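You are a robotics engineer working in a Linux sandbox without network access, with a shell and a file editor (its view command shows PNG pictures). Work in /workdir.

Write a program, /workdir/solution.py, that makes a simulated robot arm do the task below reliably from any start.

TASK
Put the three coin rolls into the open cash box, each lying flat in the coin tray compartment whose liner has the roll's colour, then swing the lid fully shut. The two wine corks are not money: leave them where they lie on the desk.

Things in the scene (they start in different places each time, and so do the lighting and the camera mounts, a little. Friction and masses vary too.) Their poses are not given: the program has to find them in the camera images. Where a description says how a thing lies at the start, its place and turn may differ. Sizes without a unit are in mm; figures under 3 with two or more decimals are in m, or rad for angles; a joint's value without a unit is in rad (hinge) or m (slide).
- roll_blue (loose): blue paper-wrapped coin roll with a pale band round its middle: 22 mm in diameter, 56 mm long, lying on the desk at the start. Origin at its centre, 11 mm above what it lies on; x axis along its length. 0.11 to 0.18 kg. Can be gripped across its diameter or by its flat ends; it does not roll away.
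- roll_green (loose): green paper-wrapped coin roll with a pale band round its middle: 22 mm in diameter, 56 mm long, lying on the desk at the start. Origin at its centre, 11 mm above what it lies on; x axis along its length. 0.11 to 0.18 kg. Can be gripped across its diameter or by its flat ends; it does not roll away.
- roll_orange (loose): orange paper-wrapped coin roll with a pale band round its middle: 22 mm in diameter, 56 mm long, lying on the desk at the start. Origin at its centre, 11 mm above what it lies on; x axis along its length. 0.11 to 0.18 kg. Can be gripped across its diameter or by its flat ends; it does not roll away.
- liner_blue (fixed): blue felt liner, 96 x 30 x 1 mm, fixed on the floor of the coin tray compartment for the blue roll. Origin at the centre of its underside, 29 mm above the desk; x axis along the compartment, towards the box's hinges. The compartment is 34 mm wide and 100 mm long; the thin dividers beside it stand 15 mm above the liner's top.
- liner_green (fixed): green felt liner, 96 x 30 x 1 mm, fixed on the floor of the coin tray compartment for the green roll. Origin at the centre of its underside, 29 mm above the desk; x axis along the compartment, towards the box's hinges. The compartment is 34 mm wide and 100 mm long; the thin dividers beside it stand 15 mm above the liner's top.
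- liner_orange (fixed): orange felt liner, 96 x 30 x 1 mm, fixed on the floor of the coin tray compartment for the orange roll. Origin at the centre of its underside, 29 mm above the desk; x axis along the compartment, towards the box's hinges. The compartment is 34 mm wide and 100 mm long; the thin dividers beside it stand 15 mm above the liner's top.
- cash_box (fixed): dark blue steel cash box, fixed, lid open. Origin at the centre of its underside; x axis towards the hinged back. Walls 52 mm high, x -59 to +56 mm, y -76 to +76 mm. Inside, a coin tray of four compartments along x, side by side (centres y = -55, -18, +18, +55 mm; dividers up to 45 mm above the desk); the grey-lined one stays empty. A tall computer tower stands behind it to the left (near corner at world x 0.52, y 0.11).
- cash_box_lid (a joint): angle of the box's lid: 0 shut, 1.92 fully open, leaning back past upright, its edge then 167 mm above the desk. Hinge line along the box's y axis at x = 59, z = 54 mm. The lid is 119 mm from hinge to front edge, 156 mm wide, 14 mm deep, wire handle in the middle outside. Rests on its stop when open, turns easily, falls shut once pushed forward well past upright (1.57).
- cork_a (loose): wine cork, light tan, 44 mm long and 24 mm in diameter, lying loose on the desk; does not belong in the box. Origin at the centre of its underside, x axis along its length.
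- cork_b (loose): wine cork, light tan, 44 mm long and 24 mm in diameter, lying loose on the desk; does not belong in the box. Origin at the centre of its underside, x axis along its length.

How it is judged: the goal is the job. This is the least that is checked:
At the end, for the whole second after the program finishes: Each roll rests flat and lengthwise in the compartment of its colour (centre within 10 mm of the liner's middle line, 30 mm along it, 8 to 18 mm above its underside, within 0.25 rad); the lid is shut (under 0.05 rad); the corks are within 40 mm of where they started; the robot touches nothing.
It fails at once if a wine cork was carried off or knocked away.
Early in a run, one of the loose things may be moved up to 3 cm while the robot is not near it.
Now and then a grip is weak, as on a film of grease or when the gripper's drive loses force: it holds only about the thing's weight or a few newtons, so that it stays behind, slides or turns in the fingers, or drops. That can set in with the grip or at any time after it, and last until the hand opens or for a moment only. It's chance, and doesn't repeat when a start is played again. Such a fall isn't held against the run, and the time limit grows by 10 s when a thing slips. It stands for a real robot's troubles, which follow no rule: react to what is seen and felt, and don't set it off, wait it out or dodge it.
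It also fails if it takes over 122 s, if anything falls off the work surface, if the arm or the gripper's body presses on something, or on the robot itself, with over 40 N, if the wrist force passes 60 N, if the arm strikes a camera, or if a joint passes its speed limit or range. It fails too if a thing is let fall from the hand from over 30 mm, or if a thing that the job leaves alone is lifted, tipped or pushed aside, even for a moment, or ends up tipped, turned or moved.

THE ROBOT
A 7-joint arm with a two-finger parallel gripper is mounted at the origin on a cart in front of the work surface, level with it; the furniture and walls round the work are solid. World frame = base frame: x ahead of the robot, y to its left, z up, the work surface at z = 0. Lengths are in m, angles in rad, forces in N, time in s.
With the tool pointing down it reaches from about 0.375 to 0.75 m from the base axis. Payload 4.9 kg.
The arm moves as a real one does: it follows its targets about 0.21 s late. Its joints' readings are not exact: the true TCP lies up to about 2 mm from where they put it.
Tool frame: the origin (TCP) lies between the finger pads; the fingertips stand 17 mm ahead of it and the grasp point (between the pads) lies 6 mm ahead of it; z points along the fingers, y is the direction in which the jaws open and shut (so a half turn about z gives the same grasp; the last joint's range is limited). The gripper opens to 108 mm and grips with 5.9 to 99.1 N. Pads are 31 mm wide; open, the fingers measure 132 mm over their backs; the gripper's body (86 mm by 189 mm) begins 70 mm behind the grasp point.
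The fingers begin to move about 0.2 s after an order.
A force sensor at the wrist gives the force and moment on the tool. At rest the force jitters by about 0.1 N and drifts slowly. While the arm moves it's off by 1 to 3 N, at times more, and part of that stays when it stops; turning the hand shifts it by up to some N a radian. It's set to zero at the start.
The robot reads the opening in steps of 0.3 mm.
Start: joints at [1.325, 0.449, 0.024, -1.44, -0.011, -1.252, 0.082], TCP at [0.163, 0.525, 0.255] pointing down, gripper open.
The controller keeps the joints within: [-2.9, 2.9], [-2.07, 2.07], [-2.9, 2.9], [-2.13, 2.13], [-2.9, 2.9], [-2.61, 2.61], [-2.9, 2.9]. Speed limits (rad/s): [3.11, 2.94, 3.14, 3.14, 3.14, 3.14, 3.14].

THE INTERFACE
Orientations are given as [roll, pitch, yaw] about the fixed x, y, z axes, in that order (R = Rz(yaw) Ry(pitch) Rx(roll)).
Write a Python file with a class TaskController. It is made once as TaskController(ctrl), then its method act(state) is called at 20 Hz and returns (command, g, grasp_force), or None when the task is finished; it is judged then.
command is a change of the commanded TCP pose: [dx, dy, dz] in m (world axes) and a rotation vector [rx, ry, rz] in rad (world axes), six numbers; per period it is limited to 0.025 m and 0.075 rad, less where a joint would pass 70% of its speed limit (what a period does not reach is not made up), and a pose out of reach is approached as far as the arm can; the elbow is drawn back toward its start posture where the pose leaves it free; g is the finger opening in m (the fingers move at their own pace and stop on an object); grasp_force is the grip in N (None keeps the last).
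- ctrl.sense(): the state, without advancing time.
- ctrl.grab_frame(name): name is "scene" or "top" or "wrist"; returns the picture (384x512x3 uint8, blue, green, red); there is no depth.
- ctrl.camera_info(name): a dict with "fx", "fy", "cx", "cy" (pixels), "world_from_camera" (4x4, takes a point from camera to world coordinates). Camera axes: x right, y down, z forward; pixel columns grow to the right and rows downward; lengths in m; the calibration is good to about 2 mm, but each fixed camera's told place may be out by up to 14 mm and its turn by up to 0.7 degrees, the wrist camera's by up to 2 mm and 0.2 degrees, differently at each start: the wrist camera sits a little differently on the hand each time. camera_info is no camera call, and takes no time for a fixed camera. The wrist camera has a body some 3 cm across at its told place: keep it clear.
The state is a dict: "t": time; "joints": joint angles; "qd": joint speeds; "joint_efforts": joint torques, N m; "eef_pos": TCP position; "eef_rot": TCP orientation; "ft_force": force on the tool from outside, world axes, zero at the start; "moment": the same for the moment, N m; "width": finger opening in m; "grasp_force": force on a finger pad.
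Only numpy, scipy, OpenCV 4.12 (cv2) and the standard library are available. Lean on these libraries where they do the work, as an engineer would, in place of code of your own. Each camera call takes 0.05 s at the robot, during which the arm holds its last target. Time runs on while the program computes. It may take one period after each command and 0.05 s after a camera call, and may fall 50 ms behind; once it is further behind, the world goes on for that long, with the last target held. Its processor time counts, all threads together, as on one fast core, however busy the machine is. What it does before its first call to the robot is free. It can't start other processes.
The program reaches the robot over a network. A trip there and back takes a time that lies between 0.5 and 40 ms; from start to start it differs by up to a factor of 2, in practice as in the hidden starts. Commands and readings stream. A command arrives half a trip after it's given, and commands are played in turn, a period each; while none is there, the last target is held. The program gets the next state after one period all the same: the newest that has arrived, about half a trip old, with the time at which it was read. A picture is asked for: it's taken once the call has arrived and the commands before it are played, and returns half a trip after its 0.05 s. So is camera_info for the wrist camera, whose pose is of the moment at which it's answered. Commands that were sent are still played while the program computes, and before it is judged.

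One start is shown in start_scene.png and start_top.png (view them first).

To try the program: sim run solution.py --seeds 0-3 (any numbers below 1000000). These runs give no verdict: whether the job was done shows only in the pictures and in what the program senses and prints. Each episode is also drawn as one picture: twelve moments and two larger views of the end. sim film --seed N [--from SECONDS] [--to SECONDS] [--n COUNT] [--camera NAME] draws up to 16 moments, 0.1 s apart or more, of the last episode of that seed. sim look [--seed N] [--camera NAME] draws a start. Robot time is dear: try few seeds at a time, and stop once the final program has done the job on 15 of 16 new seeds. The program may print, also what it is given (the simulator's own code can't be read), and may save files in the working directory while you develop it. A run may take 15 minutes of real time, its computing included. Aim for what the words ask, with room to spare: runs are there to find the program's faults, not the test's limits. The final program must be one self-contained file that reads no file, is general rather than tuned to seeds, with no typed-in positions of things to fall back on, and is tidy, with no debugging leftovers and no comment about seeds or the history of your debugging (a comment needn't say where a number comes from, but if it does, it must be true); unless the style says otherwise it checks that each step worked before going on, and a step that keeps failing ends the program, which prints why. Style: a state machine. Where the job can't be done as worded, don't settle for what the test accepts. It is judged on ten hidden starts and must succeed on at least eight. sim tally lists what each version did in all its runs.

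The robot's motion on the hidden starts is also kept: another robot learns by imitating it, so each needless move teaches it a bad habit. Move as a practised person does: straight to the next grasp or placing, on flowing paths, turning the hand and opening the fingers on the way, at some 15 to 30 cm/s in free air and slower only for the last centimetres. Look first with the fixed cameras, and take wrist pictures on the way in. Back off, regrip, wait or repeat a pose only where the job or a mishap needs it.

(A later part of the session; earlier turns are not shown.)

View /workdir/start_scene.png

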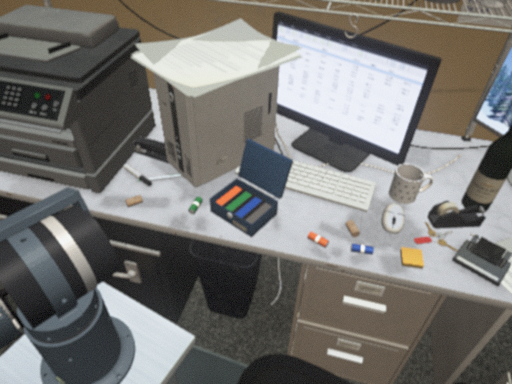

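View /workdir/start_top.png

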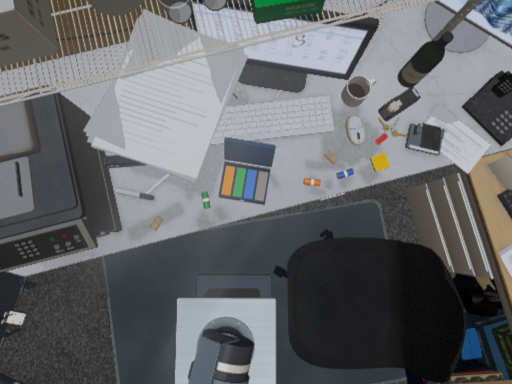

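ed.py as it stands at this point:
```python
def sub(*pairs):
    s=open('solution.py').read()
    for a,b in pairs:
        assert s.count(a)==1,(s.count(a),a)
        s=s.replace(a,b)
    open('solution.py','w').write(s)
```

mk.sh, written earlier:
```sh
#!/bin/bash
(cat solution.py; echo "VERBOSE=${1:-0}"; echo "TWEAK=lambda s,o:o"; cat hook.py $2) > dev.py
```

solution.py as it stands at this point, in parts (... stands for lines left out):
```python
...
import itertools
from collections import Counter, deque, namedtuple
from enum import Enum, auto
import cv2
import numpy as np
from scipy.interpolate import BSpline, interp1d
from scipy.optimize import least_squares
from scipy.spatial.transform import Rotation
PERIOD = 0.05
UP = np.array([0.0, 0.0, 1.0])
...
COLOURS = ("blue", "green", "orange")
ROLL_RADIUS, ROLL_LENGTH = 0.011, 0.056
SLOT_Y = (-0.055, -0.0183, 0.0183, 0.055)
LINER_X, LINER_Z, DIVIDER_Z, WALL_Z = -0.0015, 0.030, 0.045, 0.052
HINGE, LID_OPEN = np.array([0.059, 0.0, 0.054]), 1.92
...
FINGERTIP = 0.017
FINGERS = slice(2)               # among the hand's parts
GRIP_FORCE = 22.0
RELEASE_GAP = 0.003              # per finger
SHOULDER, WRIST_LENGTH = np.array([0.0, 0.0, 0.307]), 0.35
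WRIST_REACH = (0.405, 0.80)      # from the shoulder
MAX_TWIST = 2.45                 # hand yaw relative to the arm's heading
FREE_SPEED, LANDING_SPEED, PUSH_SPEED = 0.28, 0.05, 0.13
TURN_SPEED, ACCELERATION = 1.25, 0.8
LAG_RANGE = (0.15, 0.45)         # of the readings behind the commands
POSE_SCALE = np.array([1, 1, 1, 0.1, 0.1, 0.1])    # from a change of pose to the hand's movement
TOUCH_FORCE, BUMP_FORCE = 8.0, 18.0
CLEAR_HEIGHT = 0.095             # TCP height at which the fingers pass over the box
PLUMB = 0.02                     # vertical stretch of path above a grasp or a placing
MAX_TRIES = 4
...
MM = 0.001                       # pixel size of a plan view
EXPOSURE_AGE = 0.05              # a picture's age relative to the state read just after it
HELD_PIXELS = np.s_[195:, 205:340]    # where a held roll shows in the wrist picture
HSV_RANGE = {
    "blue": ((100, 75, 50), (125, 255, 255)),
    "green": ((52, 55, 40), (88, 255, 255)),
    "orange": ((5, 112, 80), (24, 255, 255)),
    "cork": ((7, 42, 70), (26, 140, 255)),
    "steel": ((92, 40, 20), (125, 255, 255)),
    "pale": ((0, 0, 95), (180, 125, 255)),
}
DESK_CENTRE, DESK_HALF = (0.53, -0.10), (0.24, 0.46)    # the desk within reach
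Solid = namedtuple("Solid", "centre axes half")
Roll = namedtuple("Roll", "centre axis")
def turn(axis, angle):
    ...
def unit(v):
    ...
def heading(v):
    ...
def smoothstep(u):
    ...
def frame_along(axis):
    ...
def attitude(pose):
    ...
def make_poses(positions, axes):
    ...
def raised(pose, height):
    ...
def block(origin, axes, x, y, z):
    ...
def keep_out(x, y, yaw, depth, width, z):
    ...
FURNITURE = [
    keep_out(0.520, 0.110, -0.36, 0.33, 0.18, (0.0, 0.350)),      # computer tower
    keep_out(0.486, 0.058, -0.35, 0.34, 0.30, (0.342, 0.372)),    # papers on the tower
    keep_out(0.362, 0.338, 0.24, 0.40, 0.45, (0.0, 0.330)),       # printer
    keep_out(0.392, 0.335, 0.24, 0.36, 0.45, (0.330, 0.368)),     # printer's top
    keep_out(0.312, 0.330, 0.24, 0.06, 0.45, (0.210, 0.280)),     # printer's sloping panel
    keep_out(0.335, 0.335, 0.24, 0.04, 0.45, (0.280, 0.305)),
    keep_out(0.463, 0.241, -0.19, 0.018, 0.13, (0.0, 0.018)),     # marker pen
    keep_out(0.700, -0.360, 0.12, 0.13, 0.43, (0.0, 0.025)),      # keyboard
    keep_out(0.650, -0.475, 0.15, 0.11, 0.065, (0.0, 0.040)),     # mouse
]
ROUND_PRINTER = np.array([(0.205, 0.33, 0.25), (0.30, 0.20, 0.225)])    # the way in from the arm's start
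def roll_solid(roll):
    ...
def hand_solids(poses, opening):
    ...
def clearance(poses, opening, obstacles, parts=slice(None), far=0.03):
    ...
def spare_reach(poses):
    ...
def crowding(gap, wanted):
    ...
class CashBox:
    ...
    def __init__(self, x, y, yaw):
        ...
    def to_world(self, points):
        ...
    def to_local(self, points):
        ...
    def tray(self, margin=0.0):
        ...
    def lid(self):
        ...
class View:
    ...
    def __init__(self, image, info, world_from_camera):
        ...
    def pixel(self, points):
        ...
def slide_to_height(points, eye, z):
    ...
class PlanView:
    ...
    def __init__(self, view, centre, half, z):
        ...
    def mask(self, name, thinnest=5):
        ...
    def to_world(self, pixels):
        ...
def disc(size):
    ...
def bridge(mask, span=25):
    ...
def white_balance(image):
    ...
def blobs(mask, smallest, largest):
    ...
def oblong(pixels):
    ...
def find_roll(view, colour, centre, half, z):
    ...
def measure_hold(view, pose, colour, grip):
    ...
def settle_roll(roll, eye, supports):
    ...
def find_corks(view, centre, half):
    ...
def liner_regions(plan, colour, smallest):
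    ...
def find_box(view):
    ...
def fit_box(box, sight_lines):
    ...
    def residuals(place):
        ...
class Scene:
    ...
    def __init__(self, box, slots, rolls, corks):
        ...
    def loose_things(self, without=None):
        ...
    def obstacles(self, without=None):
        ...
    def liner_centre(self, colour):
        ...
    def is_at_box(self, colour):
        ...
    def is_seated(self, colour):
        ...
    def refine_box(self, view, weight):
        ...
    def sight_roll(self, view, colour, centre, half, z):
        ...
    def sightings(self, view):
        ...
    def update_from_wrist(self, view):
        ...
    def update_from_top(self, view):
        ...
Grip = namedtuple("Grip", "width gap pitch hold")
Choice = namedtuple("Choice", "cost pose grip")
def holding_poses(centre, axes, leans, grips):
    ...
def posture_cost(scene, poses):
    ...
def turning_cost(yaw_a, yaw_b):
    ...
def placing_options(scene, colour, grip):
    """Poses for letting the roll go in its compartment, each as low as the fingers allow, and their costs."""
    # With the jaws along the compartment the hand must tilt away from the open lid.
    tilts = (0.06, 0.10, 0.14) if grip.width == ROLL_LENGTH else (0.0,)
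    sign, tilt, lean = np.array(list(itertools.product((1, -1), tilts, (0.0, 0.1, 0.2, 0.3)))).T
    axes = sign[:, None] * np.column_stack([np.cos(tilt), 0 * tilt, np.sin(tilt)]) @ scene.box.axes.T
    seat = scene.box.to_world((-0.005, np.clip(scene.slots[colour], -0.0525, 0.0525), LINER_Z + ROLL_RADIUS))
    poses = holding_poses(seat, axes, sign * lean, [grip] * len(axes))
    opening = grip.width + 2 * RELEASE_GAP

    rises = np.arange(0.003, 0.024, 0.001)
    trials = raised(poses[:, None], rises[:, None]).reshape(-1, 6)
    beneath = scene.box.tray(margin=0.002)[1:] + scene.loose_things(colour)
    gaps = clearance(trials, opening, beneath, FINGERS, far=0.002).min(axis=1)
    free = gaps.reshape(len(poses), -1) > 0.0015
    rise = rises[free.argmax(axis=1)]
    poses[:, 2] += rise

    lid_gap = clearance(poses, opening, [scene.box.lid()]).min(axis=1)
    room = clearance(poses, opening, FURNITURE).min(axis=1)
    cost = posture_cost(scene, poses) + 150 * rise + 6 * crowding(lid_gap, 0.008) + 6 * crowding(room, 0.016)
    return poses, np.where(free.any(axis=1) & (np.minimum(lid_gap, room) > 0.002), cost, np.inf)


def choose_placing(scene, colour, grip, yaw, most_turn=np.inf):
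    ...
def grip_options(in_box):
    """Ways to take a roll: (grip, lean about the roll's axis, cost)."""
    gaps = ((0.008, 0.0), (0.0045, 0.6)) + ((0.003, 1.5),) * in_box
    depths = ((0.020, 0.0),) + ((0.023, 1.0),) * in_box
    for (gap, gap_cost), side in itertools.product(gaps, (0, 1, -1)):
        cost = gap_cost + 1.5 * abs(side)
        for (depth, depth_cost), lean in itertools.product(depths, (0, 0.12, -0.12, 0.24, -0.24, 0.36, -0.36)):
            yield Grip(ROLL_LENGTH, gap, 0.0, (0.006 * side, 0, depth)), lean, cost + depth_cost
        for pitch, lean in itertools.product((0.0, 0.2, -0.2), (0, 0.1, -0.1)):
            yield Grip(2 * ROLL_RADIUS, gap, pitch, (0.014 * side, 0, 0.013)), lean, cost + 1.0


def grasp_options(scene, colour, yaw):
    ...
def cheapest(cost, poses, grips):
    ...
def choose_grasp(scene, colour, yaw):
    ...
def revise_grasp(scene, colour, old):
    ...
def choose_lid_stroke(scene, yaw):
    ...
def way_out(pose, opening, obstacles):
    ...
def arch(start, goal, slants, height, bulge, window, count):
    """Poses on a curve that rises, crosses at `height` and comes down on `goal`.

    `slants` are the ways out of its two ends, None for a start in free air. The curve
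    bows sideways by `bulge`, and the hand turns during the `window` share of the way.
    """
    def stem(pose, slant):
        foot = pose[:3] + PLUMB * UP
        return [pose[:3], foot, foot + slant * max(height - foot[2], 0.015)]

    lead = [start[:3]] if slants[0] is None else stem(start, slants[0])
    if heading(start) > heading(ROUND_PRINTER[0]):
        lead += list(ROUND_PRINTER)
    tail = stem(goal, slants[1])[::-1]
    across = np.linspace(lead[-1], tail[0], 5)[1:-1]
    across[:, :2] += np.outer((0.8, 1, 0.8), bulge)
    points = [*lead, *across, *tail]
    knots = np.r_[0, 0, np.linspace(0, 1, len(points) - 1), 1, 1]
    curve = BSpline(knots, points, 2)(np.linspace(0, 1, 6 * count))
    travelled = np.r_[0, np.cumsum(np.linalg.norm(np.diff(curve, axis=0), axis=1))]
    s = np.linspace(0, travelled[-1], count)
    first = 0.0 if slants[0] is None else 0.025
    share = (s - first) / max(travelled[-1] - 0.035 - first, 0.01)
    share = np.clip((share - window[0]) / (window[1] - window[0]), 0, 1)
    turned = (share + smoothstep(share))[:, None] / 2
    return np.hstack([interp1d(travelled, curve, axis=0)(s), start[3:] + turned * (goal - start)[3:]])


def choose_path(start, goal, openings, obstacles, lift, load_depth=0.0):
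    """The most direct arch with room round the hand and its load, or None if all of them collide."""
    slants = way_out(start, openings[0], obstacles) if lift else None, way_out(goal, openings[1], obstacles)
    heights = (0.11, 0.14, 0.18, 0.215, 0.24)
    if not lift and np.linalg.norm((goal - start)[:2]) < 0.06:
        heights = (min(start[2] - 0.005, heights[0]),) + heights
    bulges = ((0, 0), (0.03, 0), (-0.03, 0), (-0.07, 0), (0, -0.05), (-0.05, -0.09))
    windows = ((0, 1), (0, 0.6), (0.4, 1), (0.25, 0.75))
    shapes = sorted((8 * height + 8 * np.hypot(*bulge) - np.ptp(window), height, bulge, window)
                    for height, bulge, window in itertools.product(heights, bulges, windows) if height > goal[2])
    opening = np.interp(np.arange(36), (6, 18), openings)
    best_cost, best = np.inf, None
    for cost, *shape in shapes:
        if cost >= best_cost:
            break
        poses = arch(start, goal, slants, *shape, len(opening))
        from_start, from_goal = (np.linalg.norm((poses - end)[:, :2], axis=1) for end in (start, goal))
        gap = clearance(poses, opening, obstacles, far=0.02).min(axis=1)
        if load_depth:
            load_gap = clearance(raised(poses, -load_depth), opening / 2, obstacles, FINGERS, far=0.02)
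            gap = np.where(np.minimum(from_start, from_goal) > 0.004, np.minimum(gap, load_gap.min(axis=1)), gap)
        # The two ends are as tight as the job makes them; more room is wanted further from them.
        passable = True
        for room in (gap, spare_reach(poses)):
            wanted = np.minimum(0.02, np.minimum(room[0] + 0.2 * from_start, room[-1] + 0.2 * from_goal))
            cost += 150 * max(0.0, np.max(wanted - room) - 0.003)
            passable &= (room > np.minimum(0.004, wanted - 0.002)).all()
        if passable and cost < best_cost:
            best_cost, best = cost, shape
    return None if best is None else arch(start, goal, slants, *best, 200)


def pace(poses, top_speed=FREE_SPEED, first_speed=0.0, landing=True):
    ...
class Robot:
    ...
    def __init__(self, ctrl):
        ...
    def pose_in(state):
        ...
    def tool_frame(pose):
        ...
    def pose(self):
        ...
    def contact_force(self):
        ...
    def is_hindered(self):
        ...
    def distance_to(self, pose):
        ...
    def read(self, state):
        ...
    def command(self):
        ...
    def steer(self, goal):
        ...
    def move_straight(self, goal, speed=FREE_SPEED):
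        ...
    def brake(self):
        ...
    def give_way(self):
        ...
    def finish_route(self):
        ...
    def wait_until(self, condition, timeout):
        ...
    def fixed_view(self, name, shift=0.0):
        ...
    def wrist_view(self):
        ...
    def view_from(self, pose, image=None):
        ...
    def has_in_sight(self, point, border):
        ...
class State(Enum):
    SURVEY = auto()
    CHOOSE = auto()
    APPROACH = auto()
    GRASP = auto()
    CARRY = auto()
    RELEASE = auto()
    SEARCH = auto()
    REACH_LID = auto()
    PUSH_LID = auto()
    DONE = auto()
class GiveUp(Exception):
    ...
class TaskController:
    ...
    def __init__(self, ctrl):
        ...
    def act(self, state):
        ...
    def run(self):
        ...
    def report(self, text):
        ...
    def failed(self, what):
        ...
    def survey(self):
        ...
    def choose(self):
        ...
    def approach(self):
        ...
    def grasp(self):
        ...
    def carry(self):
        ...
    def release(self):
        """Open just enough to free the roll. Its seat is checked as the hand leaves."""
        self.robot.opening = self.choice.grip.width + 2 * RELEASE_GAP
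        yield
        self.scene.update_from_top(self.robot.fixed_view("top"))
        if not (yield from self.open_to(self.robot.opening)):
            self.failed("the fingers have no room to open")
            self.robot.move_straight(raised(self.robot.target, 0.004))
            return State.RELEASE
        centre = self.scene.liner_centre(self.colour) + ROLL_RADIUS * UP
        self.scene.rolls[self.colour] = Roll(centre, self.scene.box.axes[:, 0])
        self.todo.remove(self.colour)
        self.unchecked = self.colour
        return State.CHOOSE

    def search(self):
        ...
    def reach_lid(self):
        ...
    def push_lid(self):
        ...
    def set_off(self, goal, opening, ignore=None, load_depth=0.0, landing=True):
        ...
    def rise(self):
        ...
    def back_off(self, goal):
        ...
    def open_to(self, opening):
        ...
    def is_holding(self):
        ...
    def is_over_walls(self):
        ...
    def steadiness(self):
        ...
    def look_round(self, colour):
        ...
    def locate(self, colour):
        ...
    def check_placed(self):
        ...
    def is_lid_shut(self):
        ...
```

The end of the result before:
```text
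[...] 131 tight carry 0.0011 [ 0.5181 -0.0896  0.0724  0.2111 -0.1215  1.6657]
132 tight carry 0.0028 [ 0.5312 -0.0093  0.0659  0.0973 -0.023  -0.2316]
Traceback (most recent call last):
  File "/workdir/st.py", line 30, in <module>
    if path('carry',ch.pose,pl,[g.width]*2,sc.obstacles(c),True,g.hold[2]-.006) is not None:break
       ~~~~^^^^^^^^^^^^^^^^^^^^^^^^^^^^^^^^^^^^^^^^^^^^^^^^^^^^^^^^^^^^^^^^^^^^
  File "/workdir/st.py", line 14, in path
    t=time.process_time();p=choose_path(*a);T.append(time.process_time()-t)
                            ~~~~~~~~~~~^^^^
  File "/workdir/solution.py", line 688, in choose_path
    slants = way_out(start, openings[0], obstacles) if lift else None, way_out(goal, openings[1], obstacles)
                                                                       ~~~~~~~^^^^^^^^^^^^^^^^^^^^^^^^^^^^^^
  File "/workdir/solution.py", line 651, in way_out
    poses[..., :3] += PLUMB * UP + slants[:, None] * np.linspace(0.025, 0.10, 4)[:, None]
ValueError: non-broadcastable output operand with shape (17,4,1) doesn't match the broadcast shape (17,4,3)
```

```bash
cd /workdir; python3 - <<'E'
from ed import sub
sub(("    def stem(pose, slant):","    def stem(pose, slant, top):"),("max(height - foot[2], 0.015)","max(top - foot[2], 0.015)"),
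("stem(start, slants[0])","stem(start, slants[0], min(height, 0.125))"),("stem(goal, slants[1])","stem(goal, slants[1], height)"),
("    points = [*lead, *across, *tail]\n","    across[:, 2] += np.array([0.35, 0.5, 0.25]) * max(0.0, height - lead[-1][2])\n    points = [*lead, *across, *tail]\n"),
("(0, -0.05), (-0.05, -0.09))","(0, -0.04), (-0.04, -0.04), (-0.04, -0.09))"),
("((0.008, 0.0), (0.0045, 0.6)) + ((0.003, 1.5),) * in_box","((0.008, 0.0), (0.005, 0.7), (0.003, 2.5))"),
("(0.014 * side, 0, 0.013)), lean, cost + 1.0","(0.014 * side, 0, depth)), lean, cost + 2.0"),
("            yield Grip(2 * ROLL","            depth = 0.0135 + 0.005 * abs(pitch) + 0.014 * side * pitch\n            yield Grip(2 * ROLL"),
("        self.todo.remove(self.colour)\n","        self.scene.placings.clear()\n        self.todo.remove(self.colour)\n"),
("np.arange(0.003, 0.024, 0.001)","np.arange(0.004, 0.0245, 0.001)"),
)
E
wc -l solution.py; export OMP_NUM_THREADS=1; for i in 0 1 2 3; do python3 st.py $((i*40)) $((i*40+40)) > d/st$i.txt 2>&1 & done; wait; cat d/st?.txt; ./mk.sh 1; sim run dev.py --seeds 5,12,15
```

```text
1231 solution.py
2 tight app 0.0018 [ 0.4276  0.2694  0.0251  0.1905 -0.1165  1.4894]
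12 tight lid 0.0024 [ 0.667  -0.1327  0.1648  0.148  -0.0246 -0.1645]
16 tight app 0.0023 [ 0.3852  0.2497  0.0244  0.0191 -0.0982 -1.3789]
19 tight carry 0.0032 [ 0.5269 -0.1151  0.0679 -0.0059 -0.0998 -1.6302]
28 tight lid 0.0007 [ 0.6842 -0.097   0.1642  0.2935  0.062  -1.3627]
34 tight lid 0.0036 [ 0.6517 -0.1316  0.165  -0.     -0.      1.2533]
36 tight app 0.0023 [ 0.4236  0.26    0.0251  0.208  -0.0812  0.7309]
36 tight carry 0.0023 [ 0.4971 -0.0746  0.0761  0.0552 -0.2164 -0.218 ]
37 NOPATH carry [ 0.4257  0.2608  0.0251  0.2193  0.0421 -0.9135] [ 0.5326 -0.0367  0.0761  0.0747  0.2104  0.1266]
37 NOPATH carry [ 0.4257  0.2608  0.0251  0.2193  0.0421 -0.9135] [ 0.5326 -0.0367  0.0761  0.0747  0.2104  0.1266]
37 NOPATH carry [ 0.4257  0.2608  0.0251  0.2193  0.0421 -0.9135] [ 0.5326 -0.0367  0.0761  0.0747  0.2104  0.1266]
37 NOPATH carry [ 0.4257  0.2608  0.0251  0.2193  0.0421 -0.9135] [ 0.5326 -0.0367  0.0761  0.0747  0.2104  0.1266]
37 GAVEUP
cpu [0.0198 0.1589 0.4559] ends 0.7333333333333333 drop [array([0.006, 0.009, 0.012]), array([0.012, 0.016, 0.024])] gap [0.0023 0.0063 0.0074]
47 tight lid 0.0032 [ 0.6767 -0.1123  0.1642  0.2971  0.0418  0.1399]
49 tight lid 0.0018 [ 0.6579 -0.1224  0.1648  0.1493 -0.0142 -0.095 ]
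61 tight app 0.0031 [ 0.6531 -0.1966  0.0251  0.1295  0.1819 -0.1508]
61 tight carry 0.0025 [ 0.5383 -0.0991  0.0761  0.1159  0.1909 -0.0778]
69 tight lid 0.0037 [ 0.6633 -0.1032  0.1633  0.4496  0.0179  0.0398]
cpu [0.0169 0.0995 0.3402] ends 0.7166666666666667 drop [array([0.006, 0.009, 0.014]), array([0.009 , 0.0165, 0.022 ])] gap [0.0031 0.0063 0.0074]
91 NOPATH app [ 0.5262 -0.0479  0.0676  0.1787 -0.1656 -1.7012] [ 0.6272 -0.1882  0.0297  0.0902  0.3485 -0.2531]
Traceback (most recent call last):
  File "/workdir/st.py", line 30, in <module>
    if path('carry',ch.pose,pl,[g.width]*2,sc.obstacles(c),True,g.hold[2]-.006) is not None:break
       ~~~~^^^^^^^^^^^^^^^^^^^^^^^^^^^^^^^^^^^^^^^^^^^^^^^^^^^^^^^^^^^^^^^^^^^^
  File "/workdir/st.py", line 14, in path
    t=time.process_time();p=choose_path(*a);T.append(time.process_time()-t)
                            ~~~~~~~~~~~^^^^
  File "/workdir/solution.py", line 690, in choose_path
    slants = way_out(start, openings[0], obstacles) if lift else None, way_out(goal, openings[1], obstacles)
                                                                       ~~~~~~~^^^^^^^^^^^^^^^^^^^^^^^^^^^^^^
  File "/workdir/solution.py", line 652, in way_out
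    poses[..., :3] += PLUMB * UP + slants[:, None] * np.linspace(0.025, 0.10, 4)[:, None]
ValueError: non-broadcastable output operand with shape (17,4,1) doesn't match the broadcast shape (17,4,3)
Traceback (most recent call last):
  File "/workdir/st.py", line 30, in <module>
    if path('carry',ch.pose,pl,[g.width]*2,sc.obstacles(c),True,g.hold[2]-.006) is not None:break
       ~~~~^^^^^^^^^^^^^^^^^^^^^^^^^^^^^^^^^^^^^^^^^^^^^^^^^^^^^^^^^^^^^^^^^^^^
  File "/workdir/st.py", line 14, in path
    t=time.process_time();p=choose_path(*a);T.append(time.process_time()-t)
                            ~~~~~~~~~~~^^^^
  File "/workdir/solution.py", line 690, in choose_path
    slants = way_out(start, openings[0], obstacles) if lift else None, way_out(goal, openings[1], obstacles)
                                                                       ~~~~~~~^^^^^^^^^^^^^^^^^^^^^^^^^^^^^^
  File "/workdir/solution.py", line 652, in way_out
    poses[..., :3] += PLUMB * UP + slants[:, None] * np.linspace(0.025, 0.10, 4)[:, None]
ValueError: non-broadcastable output operand with shape (17,4,1) doesn't match the broadcast shape (17,4,3)
seed 5: ran (27.81 s, 0.39 s of it while the program computed)
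  peaks (forces smoothed over 0.04 s; joint_speed as a share of its limit): {'wrist_N': 6.73, 'joint_speed': 0.39}
  printed:
    id 55660
      0.0 [survey] 
      0.0 [choose] 
      0.0 [approach] blue c2.7 [ 0.5586 -0.2521  0.031   0.     -0.      0.7554] (0.056, 0.008, 0.0) (0.0, 0, 0.02)
         look 0.28 False [ 0.557  -0.2534  0.011 ] 2.326 box [ 0.5161 -0.0339  6.1435]
         look 0.13 True [ 0.5599 -0.2505  0.011 ] 2.324 box [ 0.5173 -0.0326  6.164 ]
      4.6 [grasp] blue c2.4 [ 0.5599 -0.2505  0.031   0.     -0.      0.7534] (0.056, 0.008, 0.0) (0.0, 0, 0.02)
      5.0 [carry] 
      7.0 [release] [-0.0069 -0.0542  0.071 ] [-0.0106 -0.099   1.4401] w0.0558 F0.1
      7.4 [choose] 
      7.4 [approach] green c4.8 [ 0.6372 -0.3318  0.031   0.     -0.     -1.1039] (0.056, 0.008, 0.0) (0.0, 0, 0.02)
      7.8 s  the blue roll lies in its compartment
         look 0.13 True [ 0.6405 -0.3342  0.011 ] 0.472 box [ 0.5171 -0.0302  6.1472]
         look 0.17 True [ 0.6406 -0.3336  0.011 ] 0.474 box [ 0.5171 -0.0302  6.1472]
     10.6 [grasp] green c4.2 [ 0.6406 -0.3336  0.031   0.     -0.     -1.0973] (0.056, 0.005, 0.0) (0.0, 0, 0.02)
     11.0 [carry] 
     13.8 [release] [-0.0072  0.0164  0.0725] [ 0.0841 -0.112  -1.7019] w0.0558 F1.1
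     14.1 [choose] 
     14.1 [approach] orange c14.6 [ 0.4333  0.2375  0.029   0.2151 -0.1065  1.1109] (0.056, 0.008, 0.0) (0.006, 0, 0.02)
     14.6 s  the green roll lies in its compartment
         look 0.28 True [0.4346 0.2461 0.011 ] 2.688 box [ 0.5177 -0.0293  6.1369]
         look 0.12 True [0.4343 0.2461 0.011 ] 2.68 box [ 0.5177 -0.0293  6.1369]
     18.3 [grasp] orange c11.3 [ 0.4296  0.2366  0.029   0.2149 -0.1068  1.1096] (0.056, 0.008, 0.0) (0.006, 0, 0.02)
     18.7 [carry] 
     22.1 [release] [-0.0079  0.0428  0.0737] [ 0.0818 -0.1521  1.4408] w0.0558 F0.5
     22.4 [choose] 
     22.4 [reach_lid] 
     22.8 s  the orange roll lies in its compartment
     24.4 [push_lid] 
     26.4 s  done: the rolls are in their compartments and the lid is shut
    max stray 0.0059 force 7.0 q4 -2.07 q7 1.76
seed 12: ran (24.17 s, 0.12 s of it while the program computed)
  peaks (forces smoothed over 0.04 s; joint_speed as a share of its limit): {'wrist_N': 8.89, 'joint_speed': 0.55}
  printed:
    id 52951
      0.0 [survey] 
      0.0 [choose] 
      0.0 [approach] blue c3.5 [0.3977 0.2891 0.0297 0.3345 0.133  1.9492] (0.056, 0.008, 0.0) (0.0, 0, 0.02)
         look 0.28 True [0.3893 0.2831 0.011 ] 0.382 box [ 0.5153 -0.056   6.0849]
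         look 0.12 True [0.3891 0.2839 0.011 ] 0.384 box [ 0.5153 -0.056   6.0849]
      3.3 [grasp] blue c3.1 [0.3917 0.2774 0.0297 0.3338 0.1347 1.9544] (0.056, 0.008, 0.0) (0.0, 0, 0.02)
      3.7 [carry] 
      6.5 [release] [-0.0069 -0.0518  0.0717] [-0.0197 -0.0979  1.3717] w0.0558 F0.6
      6.8 [choose] 
      6.8 [approach] orange c3.7 [ 0.41    0.1722  0.031   0.     -0.      0.1072] (0.056, 0.008, 0.0) (0.0, 0, 0.02)
      7.2 s  the blue roll lies in its compartment
         look 0.27 True [0.409  0.1735 0.011 ] 1.677 box [ 0.5121 -0.065   6.0813]
         look 0.16 True [0.4087 0.1723 0.011 ] 1.674 box [ 0.5121 -0.065   6.0813]
      9.3 [grasp] orange c3.0 [ 0.4087  0.1723  0.031   0.     -0.      0.1028] (0.056, 0.008, 0.0) (0.0, 0, 0.02)
      9.7 [carry] 
     12.1 [release] [-0.007   0.0164  0.0726] [ 0.0778 -0.1175  1.3728] w0.0558 F0.2
     12.4 [choose] 
     12.4 [approach] green c4.2 [ 0.6107 -0.39    0.031   0.     -0.     -1.0917] (0.056, 0.008, 0.0) (0.0, 0, 0.02)
     12.8 s  the orange roll lies in its compartment
         look 0.18 True [ 0.6133 -0.3917  0.011 ] 0.475 box [ 0.5125 -0.0649  6.0817]
         look 0.15 True [ 0.6148 -0.3899  0.011 ] 0.477 box [ 0.5125 -0.0649  6.0817]
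     15.6 [grasp] green c2.7 [ 0.6148 -0.3899  0.031   0.     -0.     -1.0934] (0.056, 0.008, 0.0) (0.0, 0, 0.02)
     16.0 [carry] 
     18.8 [release] [-0.0069  0.048   0.0733] [ 0.0784 -0.1172 -1.7685] w0.0558 F0.5
     19.1 [choose] 
     19.1 [reach_lid] 
     19.5 s  the green roll lies in its compartment
     20.8 [push_lid] 
     22.8 s  done: the rolls are in their compartments and the lid is shut
    max stray 0.0051 force 10.4 q4 -1.98 q7 1.96
seed 15: ran (23.27 s, 0.1 s of it while the program computed)
  peaks (forces smoothed over 0.04 s; joint_speed as a share of its limit): {'wrist_N': 6.38, 'joint_speed': 0.38}
  printed:
    id 23657
      0.0 [survey] 
      0.0 [choose] 
      0.0 [approach] green c3.7 [ 0.4538  0.1059  0.0309  0.0769 -0.0921  0.6953] (0.056, 0.008, 0.0) (0.0, 0, 0.02)
         look 0.28 True [0.4509 0.0988 0.011 ] 2.261 box [ 0.5177 -0.0391  6.0012]
         look 0.12 True [0.4509 0.0988 0.011 ] 2.261 box [ 0.5181 -0.0377  6.0077]
      3.3 [grasp] green c4.3 [ 0.449   0.0972  0.0309  0.0764 -0.0925  0.69  ] (0.056, 0.005, 0.0) (0.0, 0, 0.02)
      3.7 [carry] 
      6.0 [release] [-0.0073 -0.055   0.0784] [ 0.0686 -0.1227  1.2967] w0.0558 F1.5
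      6.3 [choose] 
      6.3 [approach] orange c4.2 [ 0.5984 -0.3078  0.031   0.     -0.     -1.0323] (0.056, 0.008, 0.0) (0.0, 0, 0.02)
      6.7 s  the green roll lies in its compartment
         look 0.14 True [ 0.5977 -0.3077  0.011 ] 0.514 box [ 0.5238 -0.0379  6.0364]
         look 0.14 True [ 0.6027 -0.3057  0.011 ] 0.508 box [ 0.5238 -0.0379  6.0364]
      9.3 [grasp] orange c2.8 [ 0.6027 -0.3057  0.031   0.     -0.     -1.0628] (0.056, 0.008, 0.0) (0.0, 0, 0.02)
      9.8 [carry] 
     12.2 [release] [-0.0072 -0.0229  0.0723] [ 0.0731 -0.1205 -1.814 ] w0.0558 F0.7
     12.5 [choose] 
     12.5 [approach] blue c6.5 [ 0.6153 -0.2234  0.0245  0.     -0.     -1.7271] (0.022, 0.008, 0.0) (0.0, 0, 0.0135)
     12.9 s  the orange roll lies in its compartment
         look 0.28 True [ 0.6197 -0.229   0.011 ] 1.419 box [ 0.5238 -0.0379  6.0364]
         look 0.14 True [ 0.6187 -0.2244  0.011 ] 1.43 box [ 0.5238 -0.0379  6.0364]
     14.9 [grasp] blue c6.5 [ 0.6187 -0.2244  0.0245  0.     -0.     -1.7113] (0.022, 0.008, 0.0) (0.0, 0, 0.0135)
     15.3 [carry] 
     17.9 [release] [-0.0046  0.0482  0.0728] [ 0.2904 -0.074  -0.252 ] w0.0220 F0.9
     18.2 [choose] 
     18.2 [reach_lid] 
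     18.6 s  the blue roll lies in its compartment
     19.9 [push_lid] 
     21.9 s  done: the rolls are in their compartments and the lid is shut
    max stray 0.0056 force 9.9 q4 -2.01 q7 1.63
seed 5 drawn, picture: /workdir/pics/film_10_5.png
seed 12 drawn, picture: /workdir/pics/film_10_12.png
seed 15 drawn, picture: /workdir/pics/film_10_15.png
3 run
```

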